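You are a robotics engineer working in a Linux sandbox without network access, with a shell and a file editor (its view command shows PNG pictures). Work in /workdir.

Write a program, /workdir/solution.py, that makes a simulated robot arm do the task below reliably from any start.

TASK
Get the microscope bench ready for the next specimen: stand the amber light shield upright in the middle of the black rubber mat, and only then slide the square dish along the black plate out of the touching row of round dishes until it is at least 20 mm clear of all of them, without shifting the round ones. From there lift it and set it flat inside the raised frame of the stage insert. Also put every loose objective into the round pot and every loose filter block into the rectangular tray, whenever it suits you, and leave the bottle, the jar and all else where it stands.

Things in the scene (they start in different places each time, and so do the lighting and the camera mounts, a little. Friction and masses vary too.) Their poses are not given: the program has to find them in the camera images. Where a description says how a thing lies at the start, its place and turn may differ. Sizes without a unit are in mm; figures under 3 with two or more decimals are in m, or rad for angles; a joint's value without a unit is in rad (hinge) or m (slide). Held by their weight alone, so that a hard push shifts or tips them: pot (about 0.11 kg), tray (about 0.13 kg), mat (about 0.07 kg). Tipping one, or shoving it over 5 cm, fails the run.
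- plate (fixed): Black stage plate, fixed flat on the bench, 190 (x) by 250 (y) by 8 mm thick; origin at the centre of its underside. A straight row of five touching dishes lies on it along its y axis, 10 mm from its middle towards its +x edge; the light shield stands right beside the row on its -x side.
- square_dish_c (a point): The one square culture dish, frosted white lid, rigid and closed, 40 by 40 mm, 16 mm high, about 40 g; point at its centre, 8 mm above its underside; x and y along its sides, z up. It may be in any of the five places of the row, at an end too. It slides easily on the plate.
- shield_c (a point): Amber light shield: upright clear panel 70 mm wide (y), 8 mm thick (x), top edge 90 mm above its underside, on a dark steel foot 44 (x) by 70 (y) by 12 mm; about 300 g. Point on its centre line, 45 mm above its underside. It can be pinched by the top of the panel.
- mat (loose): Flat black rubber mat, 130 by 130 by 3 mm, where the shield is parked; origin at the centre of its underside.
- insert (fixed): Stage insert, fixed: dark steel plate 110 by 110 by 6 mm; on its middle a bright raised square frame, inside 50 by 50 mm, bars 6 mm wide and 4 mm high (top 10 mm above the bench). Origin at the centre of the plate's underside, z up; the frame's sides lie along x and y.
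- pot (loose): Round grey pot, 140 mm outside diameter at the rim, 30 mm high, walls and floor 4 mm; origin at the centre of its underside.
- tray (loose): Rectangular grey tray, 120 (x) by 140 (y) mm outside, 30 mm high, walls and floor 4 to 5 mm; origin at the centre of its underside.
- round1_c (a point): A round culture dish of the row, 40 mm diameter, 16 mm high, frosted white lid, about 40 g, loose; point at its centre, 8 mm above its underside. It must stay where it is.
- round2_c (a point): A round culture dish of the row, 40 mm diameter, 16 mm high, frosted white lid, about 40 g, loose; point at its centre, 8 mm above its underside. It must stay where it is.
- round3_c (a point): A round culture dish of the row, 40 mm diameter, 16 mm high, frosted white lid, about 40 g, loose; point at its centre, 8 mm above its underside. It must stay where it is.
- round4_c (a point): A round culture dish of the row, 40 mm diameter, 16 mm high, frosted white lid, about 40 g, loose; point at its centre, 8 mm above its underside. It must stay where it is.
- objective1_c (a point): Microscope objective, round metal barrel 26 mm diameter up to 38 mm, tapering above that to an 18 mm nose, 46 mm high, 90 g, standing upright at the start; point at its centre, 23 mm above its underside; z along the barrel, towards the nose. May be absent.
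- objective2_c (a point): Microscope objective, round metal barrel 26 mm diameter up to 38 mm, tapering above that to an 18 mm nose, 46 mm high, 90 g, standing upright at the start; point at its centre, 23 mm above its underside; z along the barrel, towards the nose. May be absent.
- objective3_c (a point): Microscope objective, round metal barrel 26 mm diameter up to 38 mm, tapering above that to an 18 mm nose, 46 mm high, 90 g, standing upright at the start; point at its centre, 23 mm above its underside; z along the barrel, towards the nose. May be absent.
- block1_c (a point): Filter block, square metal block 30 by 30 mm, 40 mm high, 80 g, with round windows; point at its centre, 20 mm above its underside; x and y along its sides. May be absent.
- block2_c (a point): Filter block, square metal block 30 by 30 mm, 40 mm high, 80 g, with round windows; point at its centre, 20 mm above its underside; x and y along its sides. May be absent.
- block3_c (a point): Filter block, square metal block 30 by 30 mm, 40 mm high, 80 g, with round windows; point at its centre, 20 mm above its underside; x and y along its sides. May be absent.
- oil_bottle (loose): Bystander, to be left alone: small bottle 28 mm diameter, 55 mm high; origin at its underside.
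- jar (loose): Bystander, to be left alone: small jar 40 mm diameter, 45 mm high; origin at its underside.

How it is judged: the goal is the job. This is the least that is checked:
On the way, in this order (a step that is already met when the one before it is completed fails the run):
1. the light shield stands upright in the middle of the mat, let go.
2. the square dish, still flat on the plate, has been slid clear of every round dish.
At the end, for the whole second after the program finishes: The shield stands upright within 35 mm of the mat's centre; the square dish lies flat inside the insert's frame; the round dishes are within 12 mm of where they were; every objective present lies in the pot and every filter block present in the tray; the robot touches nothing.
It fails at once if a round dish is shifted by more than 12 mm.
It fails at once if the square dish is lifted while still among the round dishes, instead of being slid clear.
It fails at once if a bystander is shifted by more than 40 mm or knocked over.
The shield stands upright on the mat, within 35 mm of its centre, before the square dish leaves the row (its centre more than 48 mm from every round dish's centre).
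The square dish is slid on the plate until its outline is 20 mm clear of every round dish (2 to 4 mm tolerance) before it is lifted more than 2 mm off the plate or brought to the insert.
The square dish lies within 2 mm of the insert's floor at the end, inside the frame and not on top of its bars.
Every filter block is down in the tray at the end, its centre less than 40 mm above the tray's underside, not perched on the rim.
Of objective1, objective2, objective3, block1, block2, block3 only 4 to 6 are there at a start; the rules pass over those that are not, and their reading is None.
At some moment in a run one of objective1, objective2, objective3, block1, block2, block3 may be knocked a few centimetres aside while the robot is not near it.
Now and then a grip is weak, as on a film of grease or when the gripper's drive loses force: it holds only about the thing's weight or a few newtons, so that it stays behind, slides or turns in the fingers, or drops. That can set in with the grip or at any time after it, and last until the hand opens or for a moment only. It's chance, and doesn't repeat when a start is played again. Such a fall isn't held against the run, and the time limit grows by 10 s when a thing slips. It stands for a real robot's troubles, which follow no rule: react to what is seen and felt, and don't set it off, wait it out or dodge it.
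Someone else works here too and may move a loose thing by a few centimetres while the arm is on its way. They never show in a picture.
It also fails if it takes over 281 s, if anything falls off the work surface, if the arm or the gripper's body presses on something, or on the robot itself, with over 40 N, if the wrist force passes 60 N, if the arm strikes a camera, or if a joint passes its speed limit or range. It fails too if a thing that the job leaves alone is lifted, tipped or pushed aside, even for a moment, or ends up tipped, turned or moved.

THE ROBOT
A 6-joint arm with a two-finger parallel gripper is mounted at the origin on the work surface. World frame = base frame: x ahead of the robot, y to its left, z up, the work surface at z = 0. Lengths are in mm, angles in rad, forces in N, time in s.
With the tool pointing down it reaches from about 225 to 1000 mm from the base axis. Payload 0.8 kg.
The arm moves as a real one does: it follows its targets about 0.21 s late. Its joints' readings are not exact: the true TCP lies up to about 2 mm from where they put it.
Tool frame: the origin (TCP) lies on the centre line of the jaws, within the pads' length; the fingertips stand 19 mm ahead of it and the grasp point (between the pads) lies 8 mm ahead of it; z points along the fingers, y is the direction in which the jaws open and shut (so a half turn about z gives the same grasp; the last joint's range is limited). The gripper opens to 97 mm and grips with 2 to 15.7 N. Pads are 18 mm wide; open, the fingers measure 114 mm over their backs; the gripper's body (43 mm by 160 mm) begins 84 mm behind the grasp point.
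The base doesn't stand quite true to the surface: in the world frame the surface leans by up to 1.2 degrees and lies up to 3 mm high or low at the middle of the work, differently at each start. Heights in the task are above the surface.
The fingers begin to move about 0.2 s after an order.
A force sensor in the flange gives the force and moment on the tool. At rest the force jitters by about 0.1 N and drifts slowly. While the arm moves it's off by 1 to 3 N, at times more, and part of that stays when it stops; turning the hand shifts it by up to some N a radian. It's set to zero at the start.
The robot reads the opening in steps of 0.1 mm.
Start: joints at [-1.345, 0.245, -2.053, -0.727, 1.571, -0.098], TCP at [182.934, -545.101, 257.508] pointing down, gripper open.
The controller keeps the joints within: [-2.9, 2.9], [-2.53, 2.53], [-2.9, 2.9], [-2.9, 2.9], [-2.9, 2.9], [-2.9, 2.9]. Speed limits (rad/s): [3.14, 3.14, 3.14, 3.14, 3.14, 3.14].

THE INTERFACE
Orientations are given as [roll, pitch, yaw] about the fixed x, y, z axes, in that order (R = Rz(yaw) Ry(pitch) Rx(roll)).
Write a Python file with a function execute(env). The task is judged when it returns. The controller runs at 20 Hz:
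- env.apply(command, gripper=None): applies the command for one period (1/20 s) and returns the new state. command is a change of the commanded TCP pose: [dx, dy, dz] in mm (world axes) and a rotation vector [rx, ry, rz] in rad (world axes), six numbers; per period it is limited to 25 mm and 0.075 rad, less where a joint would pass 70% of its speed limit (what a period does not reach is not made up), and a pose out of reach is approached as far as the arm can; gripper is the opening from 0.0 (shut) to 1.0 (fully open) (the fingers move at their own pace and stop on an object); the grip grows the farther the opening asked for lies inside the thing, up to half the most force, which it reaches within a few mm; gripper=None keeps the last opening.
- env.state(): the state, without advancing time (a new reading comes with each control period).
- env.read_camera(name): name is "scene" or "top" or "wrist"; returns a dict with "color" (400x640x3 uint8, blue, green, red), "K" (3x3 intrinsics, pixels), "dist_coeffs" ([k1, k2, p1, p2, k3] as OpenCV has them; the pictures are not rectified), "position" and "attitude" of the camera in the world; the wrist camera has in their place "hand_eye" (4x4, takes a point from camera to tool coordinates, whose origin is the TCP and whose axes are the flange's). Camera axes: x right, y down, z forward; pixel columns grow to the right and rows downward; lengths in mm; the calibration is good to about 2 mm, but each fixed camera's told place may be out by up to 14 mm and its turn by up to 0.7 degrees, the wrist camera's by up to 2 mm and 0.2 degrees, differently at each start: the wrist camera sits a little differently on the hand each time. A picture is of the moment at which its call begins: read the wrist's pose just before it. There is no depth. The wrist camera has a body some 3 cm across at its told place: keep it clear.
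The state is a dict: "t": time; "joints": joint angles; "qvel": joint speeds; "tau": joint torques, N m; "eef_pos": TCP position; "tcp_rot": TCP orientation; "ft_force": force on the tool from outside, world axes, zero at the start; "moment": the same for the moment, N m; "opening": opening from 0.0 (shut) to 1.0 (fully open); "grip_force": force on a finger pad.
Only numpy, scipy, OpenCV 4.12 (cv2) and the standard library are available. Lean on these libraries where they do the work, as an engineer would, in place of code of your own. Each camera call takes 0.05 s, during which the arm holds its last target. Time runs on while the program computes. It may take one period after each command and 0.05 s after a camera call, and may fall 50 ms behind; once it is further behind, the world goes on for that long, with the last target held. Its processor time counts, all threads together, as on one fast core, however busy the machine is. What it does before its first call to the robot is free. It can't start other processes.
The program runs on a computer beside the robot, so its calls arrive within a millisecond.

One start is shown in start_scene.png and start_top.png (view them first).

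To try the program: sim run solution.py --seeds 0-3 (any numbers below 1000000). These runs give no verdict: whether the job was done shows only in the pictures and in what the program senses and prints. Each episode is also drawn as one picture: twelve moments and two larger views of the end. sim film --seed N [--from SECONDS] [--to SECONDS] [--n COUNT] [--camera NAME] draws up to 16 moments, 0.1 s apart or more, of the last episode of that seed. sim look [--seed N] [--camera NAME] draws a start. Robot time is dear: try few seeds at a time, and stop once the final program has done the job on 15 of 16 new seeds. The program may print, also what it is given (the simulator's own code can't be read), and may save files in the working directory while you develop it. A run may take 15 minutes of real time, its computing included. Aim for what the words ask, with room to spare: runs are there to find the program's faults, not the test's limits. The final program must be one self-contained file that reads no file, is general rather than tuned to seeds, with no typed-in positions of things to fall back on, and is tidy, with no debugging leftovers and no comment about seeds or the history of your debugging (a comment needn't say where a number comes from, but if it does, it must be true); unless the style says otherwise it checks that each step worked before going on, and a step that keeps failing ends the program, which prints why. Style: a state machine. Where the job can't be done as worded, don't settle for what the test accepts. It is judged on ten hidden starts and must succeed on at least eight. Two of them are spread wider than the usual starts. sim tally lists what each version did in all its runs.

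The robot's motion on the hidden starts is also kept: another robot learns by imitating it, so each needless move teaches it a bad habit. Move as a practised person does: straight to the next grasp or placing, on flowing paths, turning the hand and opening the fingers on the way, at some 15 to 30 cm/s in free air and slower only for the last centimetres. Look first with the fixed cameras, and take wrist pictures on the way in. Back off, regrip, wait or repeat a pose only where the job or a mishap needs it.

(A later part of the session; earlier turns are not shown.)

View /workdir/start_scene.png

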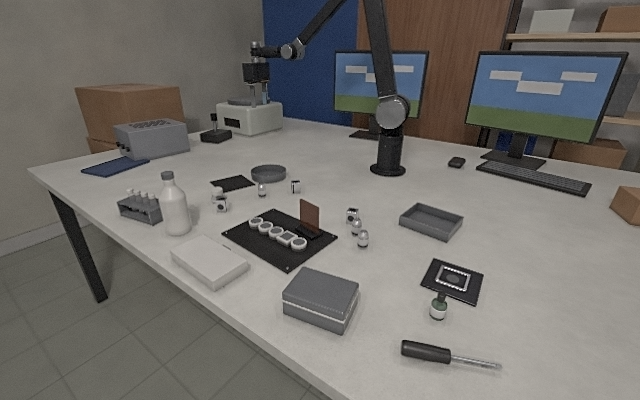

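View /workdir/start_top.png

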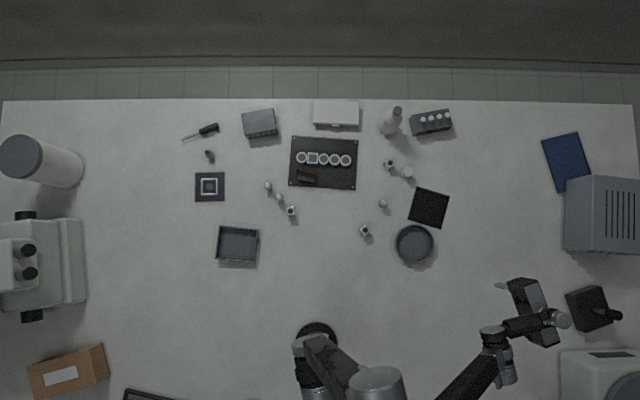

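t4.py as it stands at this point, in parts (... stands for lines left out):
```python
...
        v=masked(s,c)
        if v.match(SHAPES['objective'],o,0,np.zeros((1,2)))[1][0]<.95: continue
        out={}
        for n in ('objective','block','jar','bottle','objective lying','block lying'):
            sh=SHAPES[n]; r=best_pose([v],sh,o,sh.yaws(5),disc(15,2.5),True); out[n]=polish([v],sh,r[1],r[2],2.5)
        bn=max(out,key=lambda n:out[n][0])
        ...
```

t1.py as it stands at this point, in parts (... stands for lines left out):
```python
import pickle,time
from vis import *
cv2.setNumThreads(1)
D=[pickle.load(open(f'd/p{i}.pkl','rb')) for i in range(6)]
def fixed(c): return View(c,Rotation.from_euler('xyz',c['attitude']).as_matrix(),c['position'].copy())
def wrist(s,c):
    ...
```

```bash
cd /workdir; cat > solution.py <<'E'
"""Get the microscope bench ready: park the shield, slide and seat the dish, put the parts away.

Things are found by matching 3-D edge models, first in the fixed cameras and then in wrist
pictures taken on the way. A state machine (Job) picks and places them one by one.

Lengths are in mm and angles in rad. Places are in the bench frame, whose z = 0 is the work
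surface. A hand pose is (x, y, height of the fingertips, yaw), with the hand pointing down.
"""
import itertools
import time

import cv2
import numpy as np
from scipy.optimize import least_squares
from scipy.spatial import cKDTree
from scipy.spatial.transform import Rotation

cv2.setNumThreads(1)

UP = np.array([0.0, 0.0, 1.0])
QUARTER, HALF, FULL = np.pi / 2, np.pi, 2 * np.pi

PERIOD = 0.05
THINKING_TIME = 0.03          # share of a period given to working on pictures
MAX_OPENING = 97.0
FINGERTIP = 19.0              # ahead of the TCP
SPEED, ACCELERATION = 280.0, 700.0
SLIDE_SPEED, LANDING_SPEED = 100.0, 45.0
TURN_RADIUS = 230.0           # a turn of the hand is timed like an arc of this radius
LAST_JOINT_RANGE = 2.6
TRAVEL_HEIGHT = 60.0          # clears every small thing, known or not
BUMP_FORCE = 7.0
SLIDE_LENGTH = 70.0
WORK_ZONE = np.array([[200.0, -620.0], [770.0, 620.0]])
MAX_TRIES = 5
TIME_LIMIT = 270.0

FIXTURES = ("plate", "insert", "pot", "mat", "tray")
FLOORS = {"plate": 8.0, "insert": 6.0, "mat": 3.0, "pot": 4.0, "tray": 4.0}
SMALL = ("objective", "block", "jar", "bottle")
DISHES = ("round", "square")
POSTURES = {"objective": ("objective", "objective lying"), "block": ("block", "block lying")}
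HOMES = {"shield": "mat", "square": "insert", "objective": "pot", "block": "tray"}
# Width between the pads, spare opening, and height of the fingertips above the underside.
GRIPS = {"shield": (8, 22, 66), "square": (40, 14, 8), "objective": (26, 16, 15), "block": (30, 16, 15),
         "objective lying": (26, 16, 5), "block lying": (30, 16, 7)}
RELEASE_SPARE = 10.0


class Failure(Exception):
    """The job can't go on."""


# ---------------------------------------------------------------------------- geometry

def rot_z(yaw):
    c, s = np.cos(yaw), np.sin(yaw)
    return np.array([[c, -s, 0.0], [s, c, 0.0], [0.0, 0.0, 1.0]])


def turn(points, yaw):
    return np.asarray(points, float) @ rot_z(yaw)[:2, :2].T


def wrap(angle, period=FULL):
    return (angle + period / 2) % period - period / 2


def apart(a, b):
    return float(np.hypot(a[0] - b[0], a[1] - b[1]))


def lattice(*axes):
    return np.array(list(itertools.product(*axes)), float)


def disc(radius, step):
    """Level offsets on a grid that fill a disc."""
    ticks = np.arange(-(radius // step), radius // step + 1) * step
    x, y = np.meshgrid(ticks, ticks)
    return np.stack([x, y, 0 * x], -1)[np.hypot(x, y) <= 1.1 * radius]


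def finish(work):
    """Run a piece of picture work (a generator) to its end at once."""
    try:
        while True:
            next(work)
    except StopIteration as done:
        return done.value


# ---------------------------------------------------------------------------- edge models
# A model is a table of edge samples, one to a row: point, tangent (as long as the piece of edge
# it stands for, times its weight), the normals of the two faces that meet there, the direction
# of the brighter side (zero if unknown), and whether it shows only as part of the outline.
# "outside" is +1 where the outside is the brighter side, -1 where it is the darker.

def edge(point, tangent, face_a, face_b, bright=(0, 0, 0), outline=False):
    return np.r_[point, tangent, face_a, face_b, bright, outline]


def line(a, b, step, face_a, face_b, weight=1.0, **looks):
    count = max(2, round(np.linalg.norm(b - a) / step))
    return [edge(a + (b - a) * (i + 0.5) / count, weight * (b - a) / count, face_a, face_b, **looks)
            for i in range(count)]


def sides(sx, sy):
    """For each side of a rectangle: its two ends, its outward normal and that of the next side."""
    corners = np.array([[sx, -sy, 0], [sx, sy, 0], [-sx, sy, 0], [-sx, -sy, 0]]) / 2
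    return [(corners[i], corners[(i + 1) % 4], *rot_z(i * QUARTER).T[:2]) for i in range(4)]


def square_mark(sx, sy, z, step, outside=0, weight=1.0):
    return [row for a, b, normal, _ in sides(sx, sy)
            for row in line(a + z * UP, b + z * UP, step, UP, UP, weight, bright=outside * normal)]


def round_mark(r, z, count, outside=0, weight=1.0):
    frames = [rot_z(i * FULL / count).T for i in range(count)]
    return [edge(r * out + z * UP, along * weight * FULL * r / count, UP, UP, outside * out)
            for out, along, _ in frames]


def band_edge(r, z, count, above, weight=1.0):
    """An edge round the side of a cylinder; above is +1 if it is brighter above, -1 if darker."""
    frames = [rot_z(i * FULL / count).T for i in range(count)]
    return [edge(r * out + z * UP, along * weight * FULL * r / count, out, out, above * UP)
            for out, along, _ in frames]


def box_outline(sx, sy, z0, z1, step, outside=0, weight=1.0):
    rows = []
    for a, b, normal, beside in sides(sx, sy):
        for p, q, other in ((a + z1 * UP, b + z1 * UP, UP), (a + z0 * UP, b + z0 * UP, -UP),
                            (b + z0 * UP, b + z1 * UP, beside)):
            rows += line(p, q, step, normal, other, weight, bright=outside * (normal + other), outline=True)
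    return rows


def round_outline(profile, count, step, outside=0, weight=1.0):
    """The outline of a body of revolution, given by (radius, z) pairs from the bottom up."""
    slopes = np.diff(np.array(profile, float), axis=0)
    normals = [-UP] + [np.array([dz, 0, -dr]) / np.hypot(dr, dz) for dr, dz in slopes] + [UP]
    pitch = FULL / count
    rows = []
    for angle in np.arange(count) * pitch:
        frame, before, after = rot_z(angle), rot_z(angle - pitch / 2), rot_z(angle + pitch / 2)
        points = [frame @ (r, 0, z) for r, z in profile]
        for i, (r, _) in enumerate(profile):
            a, b = frame @ normals[i], frame @ normals[i + 1]
            rows.append(edge(points[i], frame[:, 1] * r * pitch * weight, a, b, outside * (a + b), True))
            if i:
                rows += line(points[i - 1], points[i], step, before @ normals[i], after @ normals[i], weight,
                             bright=outside * a, outline=True)
    return rows


def laid_down(rows, length, radius):
    """The model of an upright body, tipped over so that its axis lies along x."""
    table = np.array(rows)
    vectors = table[:, :15].reshape(-1, 5, 3)[:, :, [2, 1, 0]] * (1, 1, -1)
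    vectors[:, 0] += (-length / 2, 0, radius)
    return list(np.c_[vectors.reshape(-1, 15), table[:, 15]])


class Shape:
    def __init__(self, rows, size, good, period=0.0, channel="grey"):
        table = np.array(rows)
        self.point, self.tangent, self.face_a, self.face_b, self.bright = np.split(table[:, :15], 5, axis=1)
        self.outline = table[:, 15] > 0
        self.size = np.array(size, float)
        self.good = good          # least score that counts as a sighting in a wrist picture
        self.period = period      # turn after which it looks the same; zero for a round thing
        self.channel = channel
        self.radius = np.hypot(*size[:2]) / 2 if period else size[0] / 2

    def yaws(self, step):
        """All turns worth trying, the rim moving by about step from one to the next."""
        count = max(1, int(np.ceil(self.period * self.radius / step)))
        return np.arange(count) * self.period / count

    def yaws_near(self, yaw, step, count=1):
        return yaw + np.arange(-count, count + 1) * step / self.radius if self.period else [0.0]


OBJECTIVE = (round_outline([(12, 2), (13, 7), (13, 38), (9, 46)], 20, 7) + round_mark(9, 46, 16)
             + band_edge(13, 6.5, 16, -1, 0.5) + band_edge(13, 12.5, 16, +1)
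             + band_edge(13, 30, 16, -1, 0.5) + band_edge(13, 33, 16, +1, 0.5))
SHAPES = {
    "plate": Shape(box_outline(190, 250, 0, 8, 12, +1), (190, 250, 8), 0.42, HALF),
    "mat": Shape(box_outline(130, 130, 0, 3, 9, +1), (130, 130, 3), 0.45, QUARTER),
    "insert": Shape(box_outline(110, 110, 0, 6, 10, +1) + square_mark(62, 62, 10, 8, -1)
                    + square_mark(50, 50, 10, 8, +1), (110, 110, 10), 0.42, QUARTER),
    "pot": Shape(round_outline([(63, 0), (70, 30)], 48, 12, +1) + round_mark(66, 30, 32, 0, 0.4),
                 (140, 140, 30), 0.36),
    "tray": Shape(box_outline(120, 140, 0, 30, 10, +1) + square_mark(111, 131, 30, 14, -1, 0.6),
                  (120, 140, 30), 0.36, HALF),
    "shield": Shape(box_outline(8, 70, 12, 90, 6, -1), (44, 70, 90), 0.25, HALF, "amber"),
    "square": Shape(square_mark(40, 40, 16, 5) + square_mark(30, 30, 16, 5, +1, 1.5), (40, 40, 16), 0.42, QUARTER),
    "round": Shape(round_mark(20, 16, 28) + round_mark(15, 16, 24, +1, 1.5), (40, 40, 16), 0.42),
    "objective": Shape(OBJECTIVE, (26, 26, 46), 0.33),
    "objective lying": Shape(laid_down(OBJECTIVE, 46, 13), (46, 26, 26), 0.33, FULL),
    "block": Shape(box_outline(30, 30, 0, 40, 6, 0, 0.6) + square_mark(29.5, 29.5, 40, 5, 0, 0.7)
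                   + round_mark(9.8, 40, 16, +1, 1.5), (30, 30, 40), 0.38, QUARTER),
    "block lying": Shape(box_outline(40, 30, 0, 30, 6) + square_mark(39.5, 29.5, 30, 5), (40, 30, 30), 0.33, HALF),
    "jar": Shape(round_outline([(20, 3), (20, 28)], 24, 8, 0, 0.5) + round_outline([(17, 34), (17, 45)], 24, 6, -1)
                 + round_mark(17, 45, 24), (40, 40, 45), 0.25),
    "bottle": Shape(round_outline([(14, 6), (14, 32), (7, 40)], 20, 8) + band_edge(14, 8.5, 16, +1)
                    + band_edge(14, 28.5, 16, -1, 1.5) + round_outline([(7, 42), (7, 55)], 16, 6, +1, 1.5),
                    (28, 28, 55), 0.33),
}


# ---------------------------------------------------------------------------- pictures

class View:
    """One picture, with its camera's pose in the bench frame."""

    def __init__(self, shot, rotation, position, scale=1.0):
        self.color = cv2.resize(shot["color"], None, fx=scale, fy=scale, interpolation=cv2.INTER_AREA)
        self.focal = (np.diag(shot["K"])[:2] * scale).tolist()
        self.centre = ((shot["K"][:2, 2] + 0.5) * scale - 0.5).tolist()
        self.radial = shot["dist_coeffs"][[0, 1, 4]].tolist()
        self.rotation, self.position = rotation, position
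        self.valid = np.zeros(self.color.shape[:2], np.uint8)
        self.valid[3:-3, 3:-3] = 1
        self.grey = cv2.cvtColor(self.color, cv2.COLOR_BGR2GRAY).astype(np.float32)
        self.fields = {}

    def pixels(self, x, y, z):
        z = np.maximum(z, 1.0)
        x, y = x / z, y / z
        r2 = np.minimum(x * x + y * y, 3.0)
        gain = 1 + r2 * (self.radial[0] + r2 * (self.radial[1] + r2 * self.radial[2]))
        return self.focal[0] * x * gain + self.centre[0], self.focal[1] * y * gain + self.centre[1]

    def project(self, points):
        local = (np.asarray(points, float) - self.position) @ self.rotation
        return np.stack(self.pixels(*np.moveaxis(local, -1, 0)), -1)

    def sample(self, image, points):
        """The picture's values at points in space; zero outside the picture."""
        u, v = np.round(self.project(points)).astype(int).T
        inside = (u >= 0) & (u < image.shape[1]) & (v >= 0) & (v < image.shape[0])
        return image[v * inside, u * inside] * inside

    def hide(self, solids):
        """Leave out of the matching whatever lies behind these convex point sets."""
        for points in solids:
            hull = cv2.convexHull(np.clip(self.project(points), -3000, 3000).astype(np.int32))
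            cv2.fillConvexPoly(self.valid, hull, 0)

    def busy(self, points):
        """Whether the picture shows anything but bare bench around each point."""
        if "busy" not in self.fields:
            fine, broad = (cv2.GaussianBlur(self.grey, (0, 0), sigma) for sigma in (1, 3))
            reach = 2 * int(12 * self.focal[0] / self.position[2]) + 1
            self.fields["busy"] = cv2.blur(np.abs(fine - broad) / (broad + 1), (reach, reach)) > 0.012
        return self.sample(self.fields["busy"] & (self.valid > 0), points) > 0

    def field(self, channel, coarse):
        """Edge strength, evened out for contrast: with its sign (two planes) and without (two more)."""
        if (channel, coarse) in self.fields:
            return self.fields[channel, coarse]
        if coarse:
            field = cv2.GaussianBlur(self.field(channel, False), (0, 0), 1.5)
        else:
            if channel == "amber":
                image = cv2.transform(self.color.astype(np.float32), np.array([[-0.5, -0.5, 1.0]]))
                image, noise = cv2.GaussianBlur(image, (0, 0), 1.0), 1.0
            else:
                image, noise = cv2.GaussianBlur(self.grey, (0, 0), 0.6), 2.5
            gx, gy = cv2.Sobel(image, -1, 1, 0, scale=0.125), cv2.Sobel(image, -1, 0, 1, scale=0.125)
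            size = cv2.magnitude(gx, gy) + 1e-3
            gain = 1 / (cv2.dilate(size, np.ones((3, 3))) + noise)
            squared = gain / size
            field = cv2.merge([gx * gain, gy * gain, (gx * gx - gy * gy) * squared, 2 * gx * gy * squared])
        self.fields[channel, coarse] = field
        return field

    def edges(self, shape, origin, yaw):
        """The model's edges that face this camera: points, normals in the picture, weights, known signs."""
        frame = rot_z(yaw)
        ray = (self.position - origin) @ frame - shape.point
        a, b = (np.einsum("ij,ij->i", ray, face) > 0 for face in (shape.face_a, shape.face_b))
        keep = np.where(shape.outline, a != b, a | b)
        points, bright = shape.point[keep] @ frame.T + origin, shape.bright[keep] @ frame.T
        at, along, aside = self.project([points, points + 0.01 * shape.tangent[keep] @ frame.T, points + 0.01 * bright])
        length = np.linalg.norm(along - at, axis=1) + 1e-9
        normal = (along - at)[:, ::-1] * (1, -1) / length[:, None]
        normal[np.einsum("ij,ij->i", normal, aside - at) < 0] *= -1
        return points, normal, length / length.sum(), bright.any(axis=1)

    def share(self, shape, origin, yaw):
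        """How much of a model is in view."""
        points, _, weight, _ = self.edges(shape, origin, yaw)
        return float(self.sample(self.valid, points) @ weight)

    def match(self, shape, origin, yaw, offsets, coarse):
        """For each offset of the model: its support by the picture's edges, and the share in view."""
        points, normal, weight, signed = self.edges(shape, origin, yaw)
        nx, ny = normal.T
        wanted = np.stack([nx * signed, ny * signed, (nx * nx - ny * ny) * ~signed, 2 * nx * ny * ~signed], -1)
        local = ((points - self.position) @ self.rotation).astype(np.float32)
        shift = (offsets @ self.rotation).astype(np.float32)
        u, v = self.pixels(*(shift[:, None, i] + local[None, :, i] for i in range(3)))
        seen = cv2.remap(self.valid, u, v, cv2.INTER_NEAREST) * weight.astype(np.float32)
        found = cv2.remap(self.field(shape.channel, coarse), u, v, cv2.INTER_LINEAR)
        support = np.einsum("mnk,nk->mn", found, wanted.astype(np.float32))
        return np.einsum("mn,mn->m", support, seen), seen.sum(axis=1)


class Fit:
    def __init__(self, kind, score, origin, yaw):
        self.kind, self.score, self.origin, self.yaw = kind, score, origin, yaw

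    @property
    def margin(self):
        return self.score - SHAPES[self.kind].good


def score_table(views, shape, origin, yaws, offsets, coarse):
    sums = np.array([np.sum([view.match(shape, origin, yaw, offsets, coarse) for view in views], axis=0)
                     for yaw in yaws])
    return sums[:, 0] / np.maximum(sums[:, 1], 0.6 * len(views))


def best_fit(views, kind, origin, yaws, offsets, coarse=True):
    table = score_table(views, SHAPES[kind], origin, yaws, offsets, coarse)
    i, j = np.unravel_index(table.argmax(), table.shape)
    return Fit(kind, float(table[i, j]), origin + offsets[j], yaws[i])


def polish(views, fit, step=3.0, rounds=3):
    for _ in range(rounds):
        step /= 2
        yaws = SHAPES[fit.kind].yaws_near(fit.yaw, 1.5 * step)
        fit = best_fit(views, fit.kind, fit.origin, yaws, disc(2.6 * step, step), coarse=False)
    return fit


def scan(views, kinds, cells, least, step=3.0, coarse=True, spacing=30.0):
    """Picture work: the things of these kinds that stand on any of the cells, best first."""
    peaks = []
    tiles = np.floor(cells[:, :2] / (24 * step)) @ (1, 1000)
    for tile in np.unique(tiles):
        places = cells[tiles == tile]
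        middle = places.mean(axis=0)
        for kind in kinds:
            yaws = SHAPES[kind].yaws(2 * step)
            table = score_table(views, SHAPES[kind], middle, yaws, places - middle, coarse)
            best = table.max(axis=0)
            while best.max() > (0.45 if coarse else 0.7) * least(kind):
                j = best.argmax()
                peaks.append(Fit(kind, best[j], places[j], yaws[table[:, j].argmax()]))
                best[np.linalg.norm(places - places[j], axis=1) < spacing] = 0
            yield
    fits = []
    for peak in sorted(peaks, key=lambda fit: -fit.score):
        rivals = [fit for fit in fits if apart(fit.origin, peak.origin) < spacing]
        if all(fit.kind != peak.kind or fit.score < least(fit.kind) for fit in rivals) and len(fits) < 80:
            fits.append(polish(views, peak, step))
            yield
    kept = []
    for fit in sorted(fits, key=lambda fit: least(fit.kind) - fit.score):
        if fit.score >= least(fit.kind) and all(apart(fit.origin, other.origin) > spacing for other in kept):
            kept.append(fit)
    return kept


# ---------------------------------------------------------------------------- what is where

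class Thing:
    def __init__(self, kind, origin, yaw):
        self.kind, self.origin, self.yaw = kind, np.array(origin, float), yaw
        self.sightings = 0            # by the wrist camera
        self.votes = {}
        self.seen_at, self.seen_from = -np.inf, None
        self.misses = 0               # pictures in a row that should have shown it and didn't
        self.lost = False
        self.track = object()         # stays the same while the thing stays in one place
        self.tries = 0

    @property
    def shape(self):
        return SHAPES[self.kind]

    @property
    def name(self):
        return self.kind.split()[0]

    @property
    def top(self):
        return self.origin[2] + self.shape.size[2]

    def local(self, points):
        return turn(np.asarray(points)[..., :2] - self.origin[:2], -self.yaw)

    def distance(self, points):
        """Level distance from the thing's footprint, negative inside."""
        local = self.local(points)
        if not self.shape.period:
            return np.linalg.norm(local, axis=-1) - self.shape.radius
        excess = np.abs(local) - self.shape.size[:2] / 2
        return np.linalg.norm(np.maximum(excess, 0), axis=-1) + np.minimum(excess.max(axis=-1), 0)

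    def gap(self, points):
        """Like distance, but a container counts with its wall only."""
        half_wall = {"pot": 5.5, "tray": 2.5}.get(self.kind)
        return np.abs(self.distance(points) + half_wall) - half_wall if half_wall else self.distance(points)

    def footprint(self):
        """Points round the outline, in the thing's own frame."""
        if self.shape.period:
            return lattice((-0.5, 0, 0.5), (-0.5, 0, 0.5)) * self.shape.size[:2]
        return np.array([turn((self.shape.radius, 0), angle) for angle in np.arange(10) * FULL / 10])

    def solids(self, grow=1.0):
        """Convex point sets that cover the thing."""
        outline, height = self.footprint() * grow, self.shape.size[2]
        pieces = [(outline, 12), (outline * (0.2, 1), height)] if self.kind == "shield" else [(outline, height)]
        return [np.array([(x, y, z) for x, y in turn(points, self.yaw) for z in (0, top)]) + self.origin
                for points, top in pieces]

    def put(self, origin, yaw):
        self.origin, self.yaw, self.track = np.array(origin, float), yaw, object()


class Calibration:
    """The bench's plane and the wrist camera's mount, from things seen from several places."""
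    PIVOT = np.array([550.0, 0.0, 0.0])
    SPREAD = np.array([2.5, 0.012, 0.012, 1.2, 1.2, 0.002, 0.002])
    NOISE = {"round": 0.6, "square": 0.6, "insert": 0.4, "mat": 0.7, "block": 1.0, "objective": 1.2}

    def __init__(self):
        self.values = np.zeros(7)     # height, two slopes, the camera's shift and its tilt in the tool frame
        self.rays = []

    @classmethod
    def frame(cls, plane):
        """Rotation and translation from the bench frame to the world."""
        rotation = Rotation.from_rotvec([plane[2], -plane[1], 0.0]).as_matrix()
        return rotation, cls.PIVOT + plane[0] * UP - rotation @ cls.PIVOT

    def camera(self, values, tool, position, mount, axes):
        """Bench-frame places and axes of the wrist camera, for stacks of tool poses."""
        rotation, shift = self.frame(values)
        tilt = Rotation.from_rotvec([*values[5:7], 0.0]).as_matrix()
        place = position + tool @ (mount + (*values[3:5], 0.0))
        return (place - shift) @ rotation, rotation.T @ tool @ tilt @ axes

    def note(self, view, thing):
        point = thing.origin + thing.shape.size[2] * UP
        ray = view.hand_eye[:3, :3] @ view.rotation.T @ (point - view.position)
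        self.rays.append((thing.track, view.tool, view.tcp, view.hand_eye[:3, 3], ray[:, None], point[2],
                          self.NOISE[thing.kind]))

    def update(self):
        if len(self.rays) < 4:
            return
        tracks, *columns = zip(*self.rays)
        tool, tcp, mount, ray, height, noise = map(np.array, columns)
        numbers = {}
        group = np.array([numbers.setdefault(track, len(numbers)) for track in tracks])

        def residuals(scaled):
            place, direction = self.camera(scaled * self.SPREAD, tool, tcp, mount[-1], ray)
            hits = place[:, :2] + direction[:, :2, 0] * ((height - place[:, 2]) / direction[:, 2, 0])[:, None]
            means = np.stack([np.bincount(group, axis) for axis in hits.T], -1) / np.bincount(group)[:, None]
            return np.r_[((hits - means[group]) / noise[:, None]).ravel(), scaled]

        self.values = least_squares(residuals, self.values / self.SPREAD, loss="soft_l1", max_nfev=4).x * self.SPREAD


class Bench:
    """The things on the bench, as the cameras have shown them."""

    def __init__(self):
        self.things = []
        self.held = None
        self.calibration = Calibration()
        self.mounts = {}              # poses of the fixed cameras
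        self.clutter = None
        self.version = 0
        self.cells = lattice(*(np.arange(low, high, 3.0) for low, high in WORK_ZONE.T), (0,))

    def __getitem__(self, name):
        for thing in self.things:
            if thing.name == name:
                return thing
        raise Failure(f"no {name} is to be seen")

    def all(self, *names):
        return [thing for thing in self.things if thing.name in names]

    def standing(self, but=None):
        return [thing for thing in self.things if thing not in (self.held, but) and not thing.lost]

    def floor(self, points):
        heights = [FLOORS[thing.kind] * (thing.distance(points) < 0) for thing in self.all(*FIXTURES)]
        return np.max(heights, axis=0)

    def free_cells(self, views, cells, but=None, fixtures=True):
        """The cells where the pictures show something that no known thing accounts for."""
        for view in views:
            cells = cells[view.busy(cells + 22 * UP)]
        for thing in self.standing(but):
            if fixtures or thing.kind not in FIXTURES:
                cells = cells[thing.distance(cells) > 10]
        return np.c_[cells[:, :2], self.floor(cells)]

    # ---- fixed cameras

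    def survey(self, shots):
        """Find everything in the first pictures of the two fixed cameras."""
        self.things = []
        top, scene = views = [View(shot, Rotation.from_euler("xyz", shot["attitude"]).as_matrix(), shot["position"])
                              for shot in shots]
        self.find_fixtures(top)
        for radius in (70, 12):
            self.align(views, radius)
        self.mounts = [(view.rotation, view.position) for view in views]
        self.find_row(views)
        self.add_small(finish(scan(views, SMALL, self.free_cells([top], self.cells), lambda kind: 0.26, coarse=False)))
        far = lattice(np.arange(WORK_ZONE[0, 0], WORK_ZONE[1, 0] + 150, 12), np.arange(*WORK_ZONE[:, 1], 12), (0,))
        far = far[top.busy(far) & np.all([thing.distance(far) > 55 for thing in self.things], axis=0)]
        self.clutter = cKDTree(far[:, :2]) if len(far) else None

    def find_fixtures(self, top):
        bare = cv2.morphologyEx(top.grey, cv2.MORPH_CLOSE, np.ones((91, 91)))
        dark = cv2.blur((top.grey < 0.8 * bare).astype(np.float32), (23, 23))
        cells = lattice(*(np.arange(low, high, 7.0) for low, high in WORK_ZONE.T), (0,))
        cells = cells[top.sample(dark, cells) > 0.55]
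        for kind in FIXTURES:
            shape = SHAPES[kind]
            fits = finish(scan([top], [kind], cells, lambda kind: 0.35, step=7.0, spacing=60.0))
            if kind == "mat":
                fits = [fit for fit in fits if np.median(top.sample(top.grey / bare, fit.origin + disc(40, 10))) < 0.42]
            if not fits:
                raise Failure(f"the top camera shows no {kind}")
            self.things.append(Thing(kind, fits[0].origin, fits[0].yaw if shape.period else 0.0))
            cells = cells[self.things[-1].distance(cells) > 30]

    def align(self, views, radius):
        """Adjust the fixed cameras' poses and the fixtures' places until both pictures agree."""
        fixtures, seen = self.all(*FIXTURES), []
        for view, thing in itertools.product(views, fixtures):
            fit = polish([view], best_fit([view], thing.kind, thing.origin, thing.shape.yaws_near(thing.yaw, 5),
                                          disc(radius if view is views[1] else 12, 4)), 4)
            if fit.score > 0.35:
                seen.append((view, thing, view.project(Thing(fit.kind, fit.origin, fit.yaw).solids()[0])))
        cameras = [(view.rotation, view.position) for view in views]
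        places = [(thing.origin, thing.yaw, Thing(thing.kind, (0, 0, 0), 0).solids()[0]) for thing in fixtures]

        def residuals(change):
            for view, (rotation, position), step in zip(views, cameras, change[:12].reshape(2, 6)):
                view.rotation = cv2.Rodrigues(0.012 * step[:3])[0] @ rotation
                view.position = position + 12 * step[3:]
            points = {}
            for thing, (origin, yaw, solid), step in zip(fixtures, places, change[12:].reshape(-1, 3)):
                thing.origin = origin + (*(30 * step[:2]), 0)
                thing.yaw = yaw + 0.05 * step[2] * bool(thing.shape.period)
                points[thing] = solid @ rot_z(thing.yaw).T + thing.origin
            return np.concatenate([(view.project(points[thing]) - pixels).ravel() for view, thing, pixels in seen]
                                  + [change])

        residuals(least_squares(residuals, np.zeros(12 + 3 * len(fixtures)), loss="soft_l1", max_nfev=5).x)

    def find_row(self, views):
        """Find the shield and the five dishes, and turn the plate's x axis away from the shield."""
        plate = self["plate"]
        on_plate = plate.origin + FLOORS["plate"] * UP
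        offsets = lattice(np.arange(-70, 71, 3), np.arange(-110, 111, 3), (0,)) @ rot_z(plate.yaw).T
        shield = polish(views, best_fit(views, "shield", on_plate, [plate.yaw], offsets))
        if shield.score < 0.12:
            raise Failure("the fixed cameras show no shield on the plate")
        if plate.local(shield.origin)[0] > 0:
            plate.yaw = wrap(plate.yaw + HALF)
        self.things.append(Thing("shield", shield.origin, shield.yaw))
        places = [on_plate + rot_z(plate.yaw) @ (10, y, 0) for y in range(-80, 81, 40)]
        scores = np.array([[best_fit(views, kind, place, [plate.yaw], disc(4, 1), False).score for kind in DISHES]
                           for place in places])
        square = np.argmax(scores[:, 1] - scores[:, 0])
        self.things += [Thing(DISHES[int(i == square)], place, plate.yaw) for i, place in enumerate(places)]

    def add_small(self, fits):
        """Enter small things newly found: as missing ones that have moved, or else as new ones."""
        for fit in fits:
            name = fit.kind.split()[0]
            missing = [thing for thing in self.all(name) if thing is not self.held
                       and (thing.lost or thing.misses and apart(thing.origin, fit.origin) < 100)]
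            if missing:
                thing = min(missing, key=lambda thing: apart(thing.origin, fit.origin))
                thing.kind, thing.lost, thing.misses = fit.kind, False, 0
                thing.put(fit.origin, fit.yaw)
            elif fit.kind in SMALL and sum(t.sightings > 0 for t in self.all(name)) < (3 if name in POSTURES else 1):
                self.things.append(Thing(fit.kind, fit.origin, fit.yaw))
        self.version += 1

    def resurvey(self, shots, arm_solids, kinds):
        """Look over the whole bench again with the fixed cameras, past the arm."""
        views = [View(shot, *mount) for shot, mount in zip(shots, self.mounts)]
        for view in views:
            view.hide(arm_solids)
        self.add_small(finish(scan(views, kinds, self.free_cells(views[:1], self.cells), lambda kind: 0.33,
                                   coarse=False)))

    # ---- wrist camera

    def wrist_view(self, shot, state):
        tool, hand_eye = Rotation.from_euler("xyz", state["tcp_rot"]).as_matrix(), shot["hand_eye"]
        position, rotation = self.calibration.camera(self.calibration.values, tool, state["eef_pos"],
                                                     hand_eye[:3, 3], hand_eye[:3, :3])
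        scale = float(np.clip((position[2] - 25) / shot["K"][0, 0] / 0.8, 0.5, 1.0))
        view = View(shot, rotation, position, scale)
        view.tool, view.tcp, view.hand_eye, view.time = tool, state["eef_pos"], hand_eye, state["t"]

        half = state["opening"] * MAX_OPENING / 2
        finger = np.r_[lattice((-10.5, 10.5), (half - 1.5, half + 8), (20,)),
                       lattice((-13, 13), (half - 1.5, half + 13), (-70,))]
        carriage = lattice((-18, 18), (half - 1.5, half + 40), (-65, -76))
        view.hide([(points * (1, side, 1) - hand_eye[:3, 3]) @ hand_eye[:3, :3] @ rotation.T + position
                   for points in (finger, carriage) for side in (1, -1)])
        view.valid[int(0.93 * len(view.valid)):] = 0
        if self.held:
            view.hide(self.held.solids(1.15))
        return view

    def study(self, view, focus):
        """Picture work: bring what is known up to date with a wrist picture, the things in focus first."""
        rest = sorted(self.things, key=lambda thing: (thing.kind not in FIXTURES, apart(thing.origin, focus[0].origin)))
        for thing in focus + [thing for thing in rest if thing not in focus]:
            if thing is not self.held and thing in self.things:
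                yield from self.follow(view, thing, thing in focus)
        self.calibration.update()
        yield
        if self["plate"].sightings and view.position[2] > 200:
            cells = self.free_cells([view], self.cells[np.linalg.norm(self.cells - view.position * (1, 1, 0), axis=1)
                                                       < 1.1 * view.position[2]])
            fits = yield from scan([view], SMALL, cells, lambda kind: SHAPES[kind].good + 0.08)
            self.add_small([fit for fit in fits if view.share(SHAPES[fit.kind], fit.origin, fit.yaw) > 0.9])

    def follow(self, view, thing, in_focus):
        """Picture work: find one known thing again, where it was or else nearby."""
        fixture = thing.kind in FIXTURES
        if not fixture and not any(other.sightings for other in self.all(*FIXTURES)):
            return
        if not thing.lost:
            if view.share(thing.shape, thing.origin, thing.yaw) < 0.4:
                return
            whole = view.valid.copy()
            view.hide([solid for other in self.standing(thing) if self.may_hide(view, other, thing)
                       for solid in other.solids()])
            share = view.share(thing.shape, thing.origin, thing.yaw)
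            if share < (0.45 if in_focus else 0.7):
                view.valid = whole
                return
            fits = self.fits_in_place(view, thing, in_focus)
            view.valid = whole
            fit = max(fits, key=lambda fit: fit.margin)
            if fit.margin >= 0:
                self.accept(view, thing, fit, fits, share)
            yield
            if fit.margin >= 0 or share < 0.85 and not in_focus:
                return
            thing.misses += 1
        if thing.kind not in ("plate", "insert", "round"):
            yield from self.recover(view, thing)

    @staticmethod
    def may_hide(view, other, thing):
        if other.kind in FIXTURES or other.top < thing.top - 20 or other.kind in DISHES:
            return False
        return thing.kind in FIXTURES or apart(other.origin, view.position) < apart(thing.origin, view.position)

    @staticmethod
    def fits_in_place(view, thing, in_focus):
        kinds, radius = [thing.kind], 10 if thing.sightings else 18
        if thing.kind in FIXTURES:
            if not thing.sightings or thing.kind in ("mat", "pot", "tray"):
                radius = 48
        elif thing.sightings < 3:
            kinds = next((group for group in (SMALL, DISHES) if thing.kind in group), kinds)
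        fits = []
        for kind in kinds:
            shape = SHAPES[kind]
            any_turn = kind.split()[0] in POSTURES and (in_focus or len(kinds) > 1)
            yaws = shape.yaws(5) if any_turn else shape.yaws_near(thing.yaw, 3)
            fits.append(polish([view], best_fit([view], kind, thing.origin, yaws, disc(radius, 3))))
        return fits

    def accept(self, view, thing, fit, rivals, share):
        """Take a sighting as the thing's new pose."""
        for rival in rivals:
            thing.votes[rival.kind] = thing.votes.get(rival.kind, 0) + rival.margin
        if len(rivals) > 1:
            fit = max(rivals, key=lambda rival: thing.votes[rival.kind])
        shift = (fit.origin - thing.origin) * (1, 1, 0)
        if thing.kind in FIXTURES and not thing.sightings:
            if thing.kind == "plate" or not any(other.sightings for other in self.things):
                self.mounts = [(rotation, position + shift) for rotation, position in self.mounts]
                for other in self.things:
                    other.origin = other.origin + shift * (not other.sightings)
        elif np.linalg.norm(shift) > 10:
            thing.track = object()
            if thing.kind in ("mat", "pot", "tray"):
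                for other in self.standing(thing):
                    if thing.distance(other.origin) < 0:
                        other.put(other.origin + shift, other.yaw)
        if thing.shape.period and fit.kind == thing.kind:
            fit.yaw = thing.yaw + wrap(fit.yaw - thing.yaw, thing.shape.period)
        thing.kind, thing.origin, thing.yaw = fit.kind, fit.origin, fit.yaw
        thing.sightings, thing.misses, thing.lost = thing.sightings + 1, 0, False
        thing.seen_at, thing.seen_from = view.time, view.tcp
        if share > 0.9 and thing.kind in Calibration.NOISE:
            self.calibration.note(view, thing)
        self.version += 1

    def recover(self, view, thing):
        """Picture work: look around for a thing that isn't where it was, upright or not."""
        radius = 260 if thing.lost else 80
        cells = self.cells[np.linalg.norm(self.cells[:, :2] - thing.origin[:2], axis=1) < radius]
        kinds = POSTURES.get(thing.name, (thing.kind,))
        if thing.kind not in FIXTURES:
            cells = self.free_cells([view], cells, thing, fixtures=False)
        if thing.name in SMALL and not thing.sightings:
            kinds = tuple(set(kinds + SMALL))
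        fits = yield from scan([view], kinds, cells, lambda kind: SHAPES[kind].good + 0.04)
        fits = [fit for fit in fits if view.share(SHAPES[fit.kind], fit.origin, fit.yaw) > 0.7]
        if thing is self.held:
            return
        if fits:
            self.accept(view, thing, fits[0], [], 0.0)
        elif thing.name in SMALL and not thing.sightings and thing.misses >= 2:
            self.things.remove(thing)

    # ---- room for the hand

    def room(self, points, height, but):
        """For each set of level points at this height, the least gap to any other thing."""
        middle = points.reshape(-1, 2).mean(axis=0)
        gaps = [thing.gap(points).min(axis=-1) for thing in self.standing(but)
                if thing.top > height - 2 and thing.distance(middle) < 180]
        return np.min(gaps + [np.full(len(points), 100.0)], axis=0)

    def hand_room(self, poses, opening, but):
        """For each hand pose, the gap round the fingers and body, and that to unknown tall things."""
        def placed(points):
            return np.array([turn(points, pose[3]) + pose[:2] for pose in poses])

        half, height = opening / 2, poses[0, 2]
        fingers = placed(lattice((-9, 0, 9), (-half - 8.5, -half, half, half + 8.5)))
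        body = placed(np.r_[lattice((-22, 22), np.linspace(-80, 80, 7)), lattice((55, 88), (-35, -3))])
        gap = np.minimum(self.room(fingers, height, but), self.room(body, height + 75, but))
        return gap, self.clutter.query(body)[0].min(axis=1) if self.clutter else np.full(len(poses), 100.0)

    def heights_along(self, path, radius):
        """The top of the tallest thing within radius of each point of a path."""
        return np.max([thing.top * (thing.distance(path) < radius) for thing in self.standing()], axis=0)


# ---------------------------------------------------------------------------- the arm

def braking_speed(distance):
    """The speed from which the hand just stops within the distance."""
    brake = 0.8 * ACCELERATION
    return np.sqrt(2 * brake * abs(distance) + (brake * PERIOD) ** 2) - brake * PERIOD


class Arm:
    """Moves the hand by its velocity, so that goals can change on the way without a stop."""

    def __init__(self, env, bench):
        self.env, self.bench = env, bench
        self.state = env.state()
        self.plane = np.zeros(3)      # the bench's plane as used for moving; eases after the estimate
        self.pose = self.measured()
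        self.velocity = np.zeros(4)
        self.sent = self.state["eef_pos"].copy(), Rotation.from_euler("xyz", self.state["tcp_rot"])
        self.opening = MAX_OPENING
        self.landing = False
        self.work = None
        self.looked_at = -np.inf
        self.after_picture = False

    @property
    def now(self):
        return self.state["t"]

    @property
    def width(self):
        return self.state["opening"] * MAX_OPENING

    def measured(self):
        rotation, shift = Calibration.frame(self.plane)
        x, y, z = (self.state["eef_pos"] - shift) @ rotation
        azimuth = np.arctan2(y, x)
        return np.array([x, y, z - FINGERTIP, azimuth + wrap(self.state["tcp_rot"][2] - azimuth)])

    def solids(self):
        """Convex point sets that cover the hand and the arm."""
        x, y, z, _ = self.measured()
        hand = lattice((x - 95, x + 95), (y - 95, y + 95), (z, z + 420))
        return [hand, np.r_[hand[1::2], hand[::2] + 220 * UP, lattice((-150, 100), (-130, 130), (150, 800))]]

    def step(self, velocity, focus=None):
        """One period at (or on the way to) this velocity; then a wrist picture if there is a focus."""
        # The arm holds its target during a picture, so the periods before and after make up for it.
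        dt = PERIOD * (1.5 if focus or self.after_picture else 1.0)
        change = velocity - self.velocity
        for axes, limit in (([0, 1], ACCELERATION), ([2], ACCELERATION), ([3], ACCELERATION / TURN_RADIUS)):
            self.velocity[axes] += change[axes] * min(1.0, limit * dt / (np.linalg.norm(change[axes]) + 1e-9))
        self.pose = self.pose + self.velocity * dt
        self.send()
        self.after_picture = bool(focus)
        started = time.process_time()
        if self.bench.held:
            self.bench.held.origin, self.bench.held.yaw = self.bench.held.carried_at(self.measured())
        if focus:
            state, shot = self.state, self.env.read_camera("wrist")
            started = time.process_time()
            self.work, self.looked_at = self.bench.study(self.bench.wrist_view(shot, state), focus), self.now
        while self.work and time.process_time() - started < THINKING_TIME:
            if next(self.work, True):
                self.work = None

    def send(self):
        self.plane += 0.2 * (self.bench.calibration.values[:3] - self.plane)
        rotation, shift = Calibration.frame(self.plane)
        position = rotation @ (self.pose[:3] + FINGERTIP * UP) + shift
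        attitude = Rotation.from_matrix(rotation) * Rotation.from_euler("xyz", [HALF, 0, self.pose[3]])
        move, spin = position - self.sent[0], (attitude * self.sent[1].inv()).as_rotvec()
        swing = np.cross(position, move)[2] / (position[:2] @ position[:2])
        load = max(1.0, np.linalg.norm(move) / 24, np.linalg.norm(spin) / 0.072, abs(spin[2] - swing) / 0.1)
        move, spin = move / load, spin / load
        self.sent = self.sent[0] + move, Rotation.from_rotvec(spin) * self.sent[1]
        self.state = self.env.apply(np.r_[move, spin], float(np.clip(self.opening / MAX_OPENING, 0, 1)))
        if self.now > TIME_LIMIT:
            raise Failure("time is up")

    def level_velocity(self, goal, speed, free=np.inf):
        """Velocity straight to the goal's x, y and yaw, able to stop within free; and the time left."""
        error = (goal - self.pose) * (1, 1, 0, 1)
        length = max(np.hypot(*error[:2]), TURN_RADIUS * abs(error[3]), 1e-6)
        cruise = max(length - braking_distance(speed), 0)
        left = cruise / speed + np.sqrt(2 * (length - cruise) / (0.8 * ACCELERATION))
        return error / length * min(speed, braking_speed(min(length, free))), left

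    def straight(self, goal, speed):
        """Velocity along a straight line to the goal."""
        velocity, _ = self.level_velocity(goal, speed)
        climb = goal[2] - self.pose[2]
        velocity[2] = np.sign(climb) * min(speed, braking_speed(climb))
        return velocity

    def arc(self, goal, may_land):
        """Velocity on a path up, over whatever is in the way, and down to the goal."""
        held = self.bench.held
        hang, margin = (GRIPS[held.kind][2], 20.0) if held else (0.0, 10.0)
        radius = max(self.width / 2 + 12, held.shape.radius if held else 0) + 12
        distance = apart(goal, self.pose)
        along = np.linspace(0, 1, 2 + int(distance / 10))
        needed = self.bench.heights_along(self.pose[:2] + along[:, None] * (goal - self.pose)[:2], radius) + margin
        needed[(along * distance > 50) & ((1 - along) * distance > 50)] += 0
        needed = np.maximum(needed, TRAVEL_HEIGHT * (along * distance > 50)) + hang
        floor = max(needed.max(), goal[2] + 12)

        off = distance + 40 * abs(goal[3] - self.pose[3])
        self.landing = may_land and off < (7 if self.landing else 3)
        if self.landing:
            velocity, _ = self.level_velocity(goal, SPEED)
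            drop = self.pose[2] - goal[2]
            velocity[2] = -np.sign(drop) * min(170, braking_speed(drop), LANDING_SPEED + 4 * max(0, abs(drop) - 8))
            return velocity

        blocked = np.flatnonzero(needed > self.pose[2] + 0.12 * max(self.velocity[2], 0) + 4)
        velocity, left = self.level_velocity(goal, SPEED, along[blocked[0]] * distance if len(blocked) else np.inf)
        outward = self.pose[:2] / np.hypot(*self.pose[:2])
        if np.hypot(*self.pose[:2]) < 290 and distance > 100:
            velocity[:2] -= min(velocity[:2] @ outward, 0) * outward
        arch, sink = 35.0, 70.0
        climb = floor + min(arch, sink * left) - self.pose[2]
        velocity[2] = min(220, braking_speed(climb)) if climb > 0 else max(climb / max(left, 0.2), -200)
        if sink * left < arch and self.pose[2] > floor + 2:
            velocity[2] -= sink
        return velocity

    def is_at(self, goal, within):
        return np.linalg.norm((self.measured() - goal) * (1, 1, 1, 40)) < within

    def recoil(self):
        """Give up the rest of a descent at once."""
        self.pose[2], self.velocity[2], self.landing = self.measured()[2] + 1, 0.0, False


def braking_distance(speed):
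    return speed ** 2 / (2 * 0.8 * ACCELERATION)


# ---------------------------------------------------------------------------- the job

class Job:
    """The state machine. Each state is a method that returns the next one."""

    def __init__(self, env):
        self.env = env
        self.bench = Bench()
        self.arm = Arm(env, self.bench)
        self.thing = None             # the thing being worked on
        self.goal = None              # hand pose last aimed at
        self.looked_again = 0

    def run(self):
        state = self.survey
        while state:
            state = state()

    def say(self, text):
        print(f"{self.arm.now:6.1f} s  {text}")

    def shots(self):
        return [self.env.read_camera(name) for name in ("top", "scene")]

    def setback(self, text):
        self.say(f"{self.thing.kind}: {text}")
        self.thing.tries += 1
        if self.thing.tries >= MAX_TRIES:
            raise Failure(f"the {self.thing.name} keeps failing ({text})")

    # ---- questions about the bench

    def is_home(self, thing):
        home = self.bench[HOMES[thing.name]]
        if thing.lost:
            return False
        if thing.kind == "shield":
            return apart(thing.origin, home.origin) < 25
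        if thing.kind == "square":
            corners = home.local(turn(thing.footprint(), thing.yaw) + thing.origin[:2])
            return np.abs(corners).max() < 25.5
        return home.distance(thing.origin) < -12

    def row_gap(self):
        """Gap between the square dish and the nearest round one."""
        return min(self.bench["square"].distance(dish.origin) - 20 for dish in self.bench.all("round"))

    def cheapest(self, poses, opening, but, previous, extra=0.0, gap_limit=np.inf):
        """The pose with room for the hand that needs the least turning, and the room it has."""
        azimuth = np.arctan2(poses[:, 1], poses[:, 0])
        poses[:, 3] = azimuth + wrap(poses[:, 3] - azimuth)
        gap, clutter = self.bench.hand_room(poses, opening, but)
        gap = np.minimum(gap, gap_limit)
        cost = (extra + np.abs(poses[:, 3] - previous[3]) + 0.3 * np.abs(poses[:, 3] - azimuth)
                + 0.25 * np.maximum(8 - gap, 0) + 1.0 * np.maximum(3 - gap, 0) + 0.05 * np.maximum(30 - clutter, 0)
                + 100 * (np.abs(poses[:, 3] - azimuth) > LAST_JOINT_RANGE))
        best = cost.argmin()
        return poses[best], gap[best]

    def grasp_pose(self, thing, previous):
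        width, spare, height = GRIPS[thing.kind]
        if self.arm.landing and not thing.shape.period:
            yaws = np.array([previous[3]])
        elif not thing.shape.period:
            yaws = previous[3] + np.arange(24) * FULL / 24
        elif thing.kind == "shield" or thing.kind == "square" and self.row_gap() < 20:
            across = self.bench["plate"].yaw
            if thing.kind == "square":
                across += wrap(thing.yaw - across, QUARTER)
            yaws = (thing.yaw if thing.kind == "shield" else across) + np.array([-QUARTER, QUARTER])
        else:
            yaws = thing.yaw + np.arange(0, FULL - 0.1, min(thing.shape.period, HALF))
        if self.arm.landing:
            yaws = yaws[[np.abs(wrap(yaws - previous[3])).argmin()]]
        poses = np.array([(*thing.origin + height * UP, yaw) for yaw in yaws])
        return self.cheapest(poses, width + spare, thing, previous)

    def place_pose(self, thing, previous):
        """The hand pose that sets the held thing down in its home."""
        home = self.bench[HOMES[thing.name]]
        spots, extra, yaws = np.zeros((1, 2)), np.zeros(1), home.yaw + np.arange(4) * QUARTER
        if home.kind in ("mat", "pot"):
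            yaws = previous[3] + np.arange(12) * FULL / 12
        if home.kind in ("pot", "tray"):
            slots = lattice((0,), (-40, 0, 40)) if home.kind == "tray" else [turn((30, 0), i * FULL / 3) for i in range(3)]
            spots = np.r_[slots, disc(45, 15)[:, :2]]
            extra = 2.5 * (np.arange(len(spots)) >= 3)
        spots = turn(spots, home.yaw) + home.origin[:2]
        extra = extra + 0.01 * np.linalg.norm(spots - previous[:2], axis=1)
        if self.arm.landing:
            nearest = [np.linalg.norm(spots - previous[:2], axis=1).argmin()]
            spots, extra, yaws = spots[nearest], extra[nearest], yaws[[np.abs(wrap(yaws - previous[3])).argmin()]]
        height = FLOORS[home.kind] + GRIPS[thing.kind][2]
        poses = np.array([(*spot - turn(thing.in_hand[:2], yaw), height, yaw) for spot in spots for yaw in yaws])
        outlines = np.array([turn(thing.footprint(), yaw + thing.in_hand[2]) for yaw in yaws])
        outlines = (spots[:, None, None] + outlines).reshape(len(poses), -1, 2)
        gap = self.bench.room(outlines, FLOORS[home.kind] + 10, thing)
        return self.cheapest(poses, GRIPS[thing.kind][0] + RELEASE_SPARE, thing, previous,
                             np.repeat(extra, len(yaws)), gap)

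    def is_holding(self):
        return self.arm.width > GRIPS[self.thing.kind][0] - 4

    # ---- moves shared by the states

    def approach(self, target, aim, opening=None):
        """Fly to the pose that aim gives, watching the target. Returns how it ended."""
        arm, started, version, waiting = self.arm, self.arm.now, None, 0.0
        forces = []
        self.goal, arm.landing = arm.pose.copy(), False
        while True:
            if self.bench.held and not self.is_holding():
                return "dropped"
            if target not in self.bench.things or target.name not in (*HOMES, *FIXTURES):
                return "gone"
            if version != self.bench.version:
                version = self.bench.version
                self.goal, gap = aim(self.thing, self.goal)
            distance = apart(arm.pose, self.goal)
            if opening and (distance < 100 or arm.pose[2] > TRAVEL_HEIGHT and np.hypot(*arm.velocity[:2]) > 50):
                arm.opening = opening(self.thing)

            sure = (target.seen_at > started and apart(target.seen_from, self.goal) < 130 and not target.misses
                    and target.sightings >= 2)
            velocity = arm.arc(self.goal, sure and gap > -1)
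            waiting += PERIOD * (distance < 10 and not arm.landing)
            if waiting > 3:
                return "no room" if sure else "not seen"

            forces.append(arm.state["ft_force"][2])
            if arm.landing and forces[-1] - np.median(forces[-12:]) > BUMP_FORCE:
                arm.recoil()
                return "touched"
            if arm.landing and abs(arm.pose[2] - self.goal[2]) < 0.5 and arm.is_at(self.goal, 2.5):
                return "arrived"
            if arm.now - started > 20:
                return "not reached"

            since = arm.now - arm.looked_at
            high = arm.measured()[2] > self.goal[2] + 25
            due = since > 0.3 and (distance < 200 and not target.misses or not arm.work and since > 0.5)
            arm.step(velocity, [target] if due and high else None)

    def work_fingers(self, opening, done):
        """Hold the last goal while the fingers move, until done() says so."""
        arm = self.arm
        arm.opening, started, widths = opening, arm.now, [arm.width]
        while arm.now - started < 2:
            arm.step(arm.straight(self.goal, LANDING_SPEED))
            widths.append(arm.width)
            if done(arm.now - started > 0.3 and abs(widths[-1] - widths[-2]) < 0.15):
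                return

    def rise_watching(self, goal, focus, patience):
        """Move to the goal, taking pictures, until the first of the focus is seen. True if it was."""
        arm, started = self.arm, self.arm.now
        arm.work, arm.landing = None, False
        while arm.now - started < patience or arm.work:
            if focus[0].seen_at > started:
                return True
            due = not arm.work and arm.now - arm.looked_at > 0.15 and arm.now - started < patience
            velocity = arm.straight(goal, 200) if apart(goal, arm.pose) < 5 else arm.arc(goal, False)
            arm.step(velocity, focus if due else None)
        return focus[0].seen_at > started

    # ---- states

    def survey(self):
        for attempt in range(3):
            try:
                self.bench.survey(self.shots())
                break
            except Failure:
                if attempt == 2:
                    raise
        self.arm.state = self.env.state()
        self.say("found " + ", ".join(thing.kind for thing in self.bench.all(*SMALL)))
        return self.choose

    def choose(self):
        """The shield first, then the dish, then the nearest part that the fingers have room for."""
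        self.arm.landing = False
        left = [thing for thing in self.bench.all(*HOMES) if not self.is_home(thing)]
        if not self.bench.all("square"):
            raise Failure("none of the dishes looks square")
        if not left:
            return self.look_over

        def cost(thing):
            gap = self.grasp_pose(thing, self.arm.pose)[1]
            return ({"shield": 0, "square": 1}.get(thing.kind, 2), not thing.lost,
                    apart(thing.origin, self.arm.pose) + 100 * max(4 - gap, 0) + 300 * thing.tries * (gap < 0))

        self.thing = min(left, key=cost)
        return self.search if self.thing.lost else self.reach

    def reach(self):
        thing = self.thing
        outcome = self.approach(thing, self.grasp_pose, lambda thing: sum(GRIPS[thing.kind][:2]))
        if outcome == "gone":
            return self.choose
        if outcome != "arrived":
            self.setback(outcome)
            thing.lost = outcome != "no room"
            return self.choose
        return self.slide if thing.kind == "square" and self.row_gap() < 20 else self.grip

    def slide(self):
        """Draw the dish out of the row with the fingers loosely round it, so that it can't be lifted."""
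        arm, dish, plate = self.arm, self.thing, self.bench["plate"]
        way = turn((-SLIDE_LENGTH + 10 - plate.local(dish.origin)[0], 0), plate.yaw)
        self.goal, arm.work, started = self.goal + (*way, 0, 0), None, arm.now
        arm.opening = GRIPS["square"][0] + 4
        while apart(arm.measured(), self.goal) > 8:
            if arm.now - started > 4:
                self.setback("the slide is blocked")
                dish.lost = True
                return self.choose
            arm.step(arm.straight(self.goal, SLIDE_SPEED))
        dish.put(dish.origin + (*way, 0), dish.yaw)
        return self.grip

    def grip(self):
        arm, thing = self.arm, self.thing
        width, spare, height = GRIPS[thing.kind]
        self.work_fingers(width - 10, lambda still: still)
        arm.work, offset = None, np.zeros(2)
        if abs(arm.width - width) > 5:
            self.setback(f"the fingers closed to {arm.width:.0f} mm")
            self.work_fingers(max(width + spare, arm.width + 8), lambda still: still)
            thing.lost = True
            return self.choose
        if thing.kind == "square":
            started = arm.now
            arm.step(np.zeros(4), [thing])
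            arm.work = None
            if thing.seen_at > started:
                offset = turn(thing.origin[:2] - arm.measured()[:2], -arm.measured()[3])
            if self.row_gap() < 22:
                self.setback("not clear of the round dishes")
                self.work_fingers(width + spare, lambda still: still)
                return self.slide
        in_hand = thing.in_hand = (*offset, wrap(thing.yaw - arm.measured()[3], thing.shape.period or FULL))
        thing.carried_at = lambda pose: (np.r_[pose[:2] + turn(offset, pose[3]), pose[2] - height], pose[3] + in_hand[2])
        self.bench.held = thing
        return self.carry

    def carry(self):
        thing = self.thing
        outcome = self.approach(self.bench[HOMES[thing.name]], self.place_pose)
        if outcome == "arrived":
            return self.release
        if outcome == "touched" and self.arm.measured()[2] - self.goal[2] < (3 if thing.kind == "square" else 20):
            self.goal = self.arm.pose.copy()
            return self.release
        self.setback(outcome)
        if outcome != "dropped":
            return self.carry
        self.bench.held, thing.lost = None, True
        return self.choose

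    def release(self):
        arm, thing = self.arm, self.thing
        width = GRIPS[thing.kind][0]
        self.work_fingers(width + RELEASE_SPARE, lambda still: arm.width > width + 4)
        self.bench.held = None
        thing.put((*thing.origin[:2], FLOORS[HOMES[thing.name]]), thing.yaw)
        return self.check

    def check(self):
        """See, while the hand rises, that the thing has stayed where it belongs."""
        thing, home = self.thing, self.bench[HOMES[self.thing.name]]
        if not self.rise_watching(self.arm.pose + (0, 0, 90, 0), [thing, home], 1.5):
            thing.lost = True
        if self.is_home(thing):
            self.say(f"{thing.kind}: placed ({home.kind})")
        else:
            self.setback(f"not seen in place ({home.kind})")
        return self.choose

    def search(self):
        """Look for a lost thing: from above where it was last known, then with the fixed cameras."""
        arm, thing = self.arm, self.thing
        arm.opening = sum(GRIPS[thing.kind][:2])
        for height, back in ((130, 0), (250, 60)):
            x, y = thing.origin[:2] - turn((back, 0), arm.pose[3])
            if self.rise_watching(np.array([x, y, height, arm.pose[3]]), [thing], 2.5) or thing not in self.bench.things:
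                return self.choose
        self.setback("not found")
        self.bench.resurvey(self.shots(), arm.solids(), POSTURES.get(thing.name, (thing.kind,)))
        return self.choose

    def look_over(self):
        """With the hand clear of everything, make sure that nothing has been overlooked."""
        arm = self.arm
        goal = np.r_[arm.pose[:2], max(arm.pose[2], 110), arm.pose[3]]
        while abs(arm.pose[2] - goal[2]) > 0.5 or np.abs(arm.velocity).max() > 5:
            arm.step(arm.straight(goal, 200))
        if self.looked_again < 2 and len(self.bench.all(*POSTURES)) < 6:
            self.looked_again += 1
            self.bench.resurvey(self.shots(), arm.solids(), SMALL)
        if not all(self.is_home(thing) for thing in self.bench.all(*HOMES)):
            return self.choose
        if len(self.bench.all(*POSTURES)) < 4:
            raise Failure("fewer than four objectives and blocks were found")
        self.say("done")
        return None


def execute(env):
    try:
        Job(env).run()
    except Failure as failure:
        print(f"stopped: {failure}")
E
cat > t6.py <<'E'
import pickle,time,sys
from solution import *
for i in range(6):
    d=pickle.load(open(f'd/p{i}.pkl','rb')); b=Bench(); t=time.time(); b.survey([d['top'],d['scene']]); print('SEED',i,'survey',round(time.time()-t,2))
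    print('  ',[(t.kind,*t.origin[:2].round().astype(int).tolist()) for t in b.things if t.kind!='round'])
    for s,c in d['w']:
        t=time.time(); g=b.study(b.wrist_view(c,s),[b['shield']]); mx=0;t0=t
        for _ in g: mx=max(mx,time.time()-t0);t0=time.time()
        print('    %.2f max %.3f'%(time.time()-t,mx),(b.calibration.values*[1,57,57,1,1,57,57]).round(2),len(b.things),b['shield'].origin.round(1),round(b['shield'].yaw,3),b['shield'].sightings)
    print('  ',[(t.kind,*t.origin[:2].round().astype(int).tolist(),t.sightings,t.misses) for t in b.things])
E
OMP_NUM_THREADS=1 python3 t6.py
```

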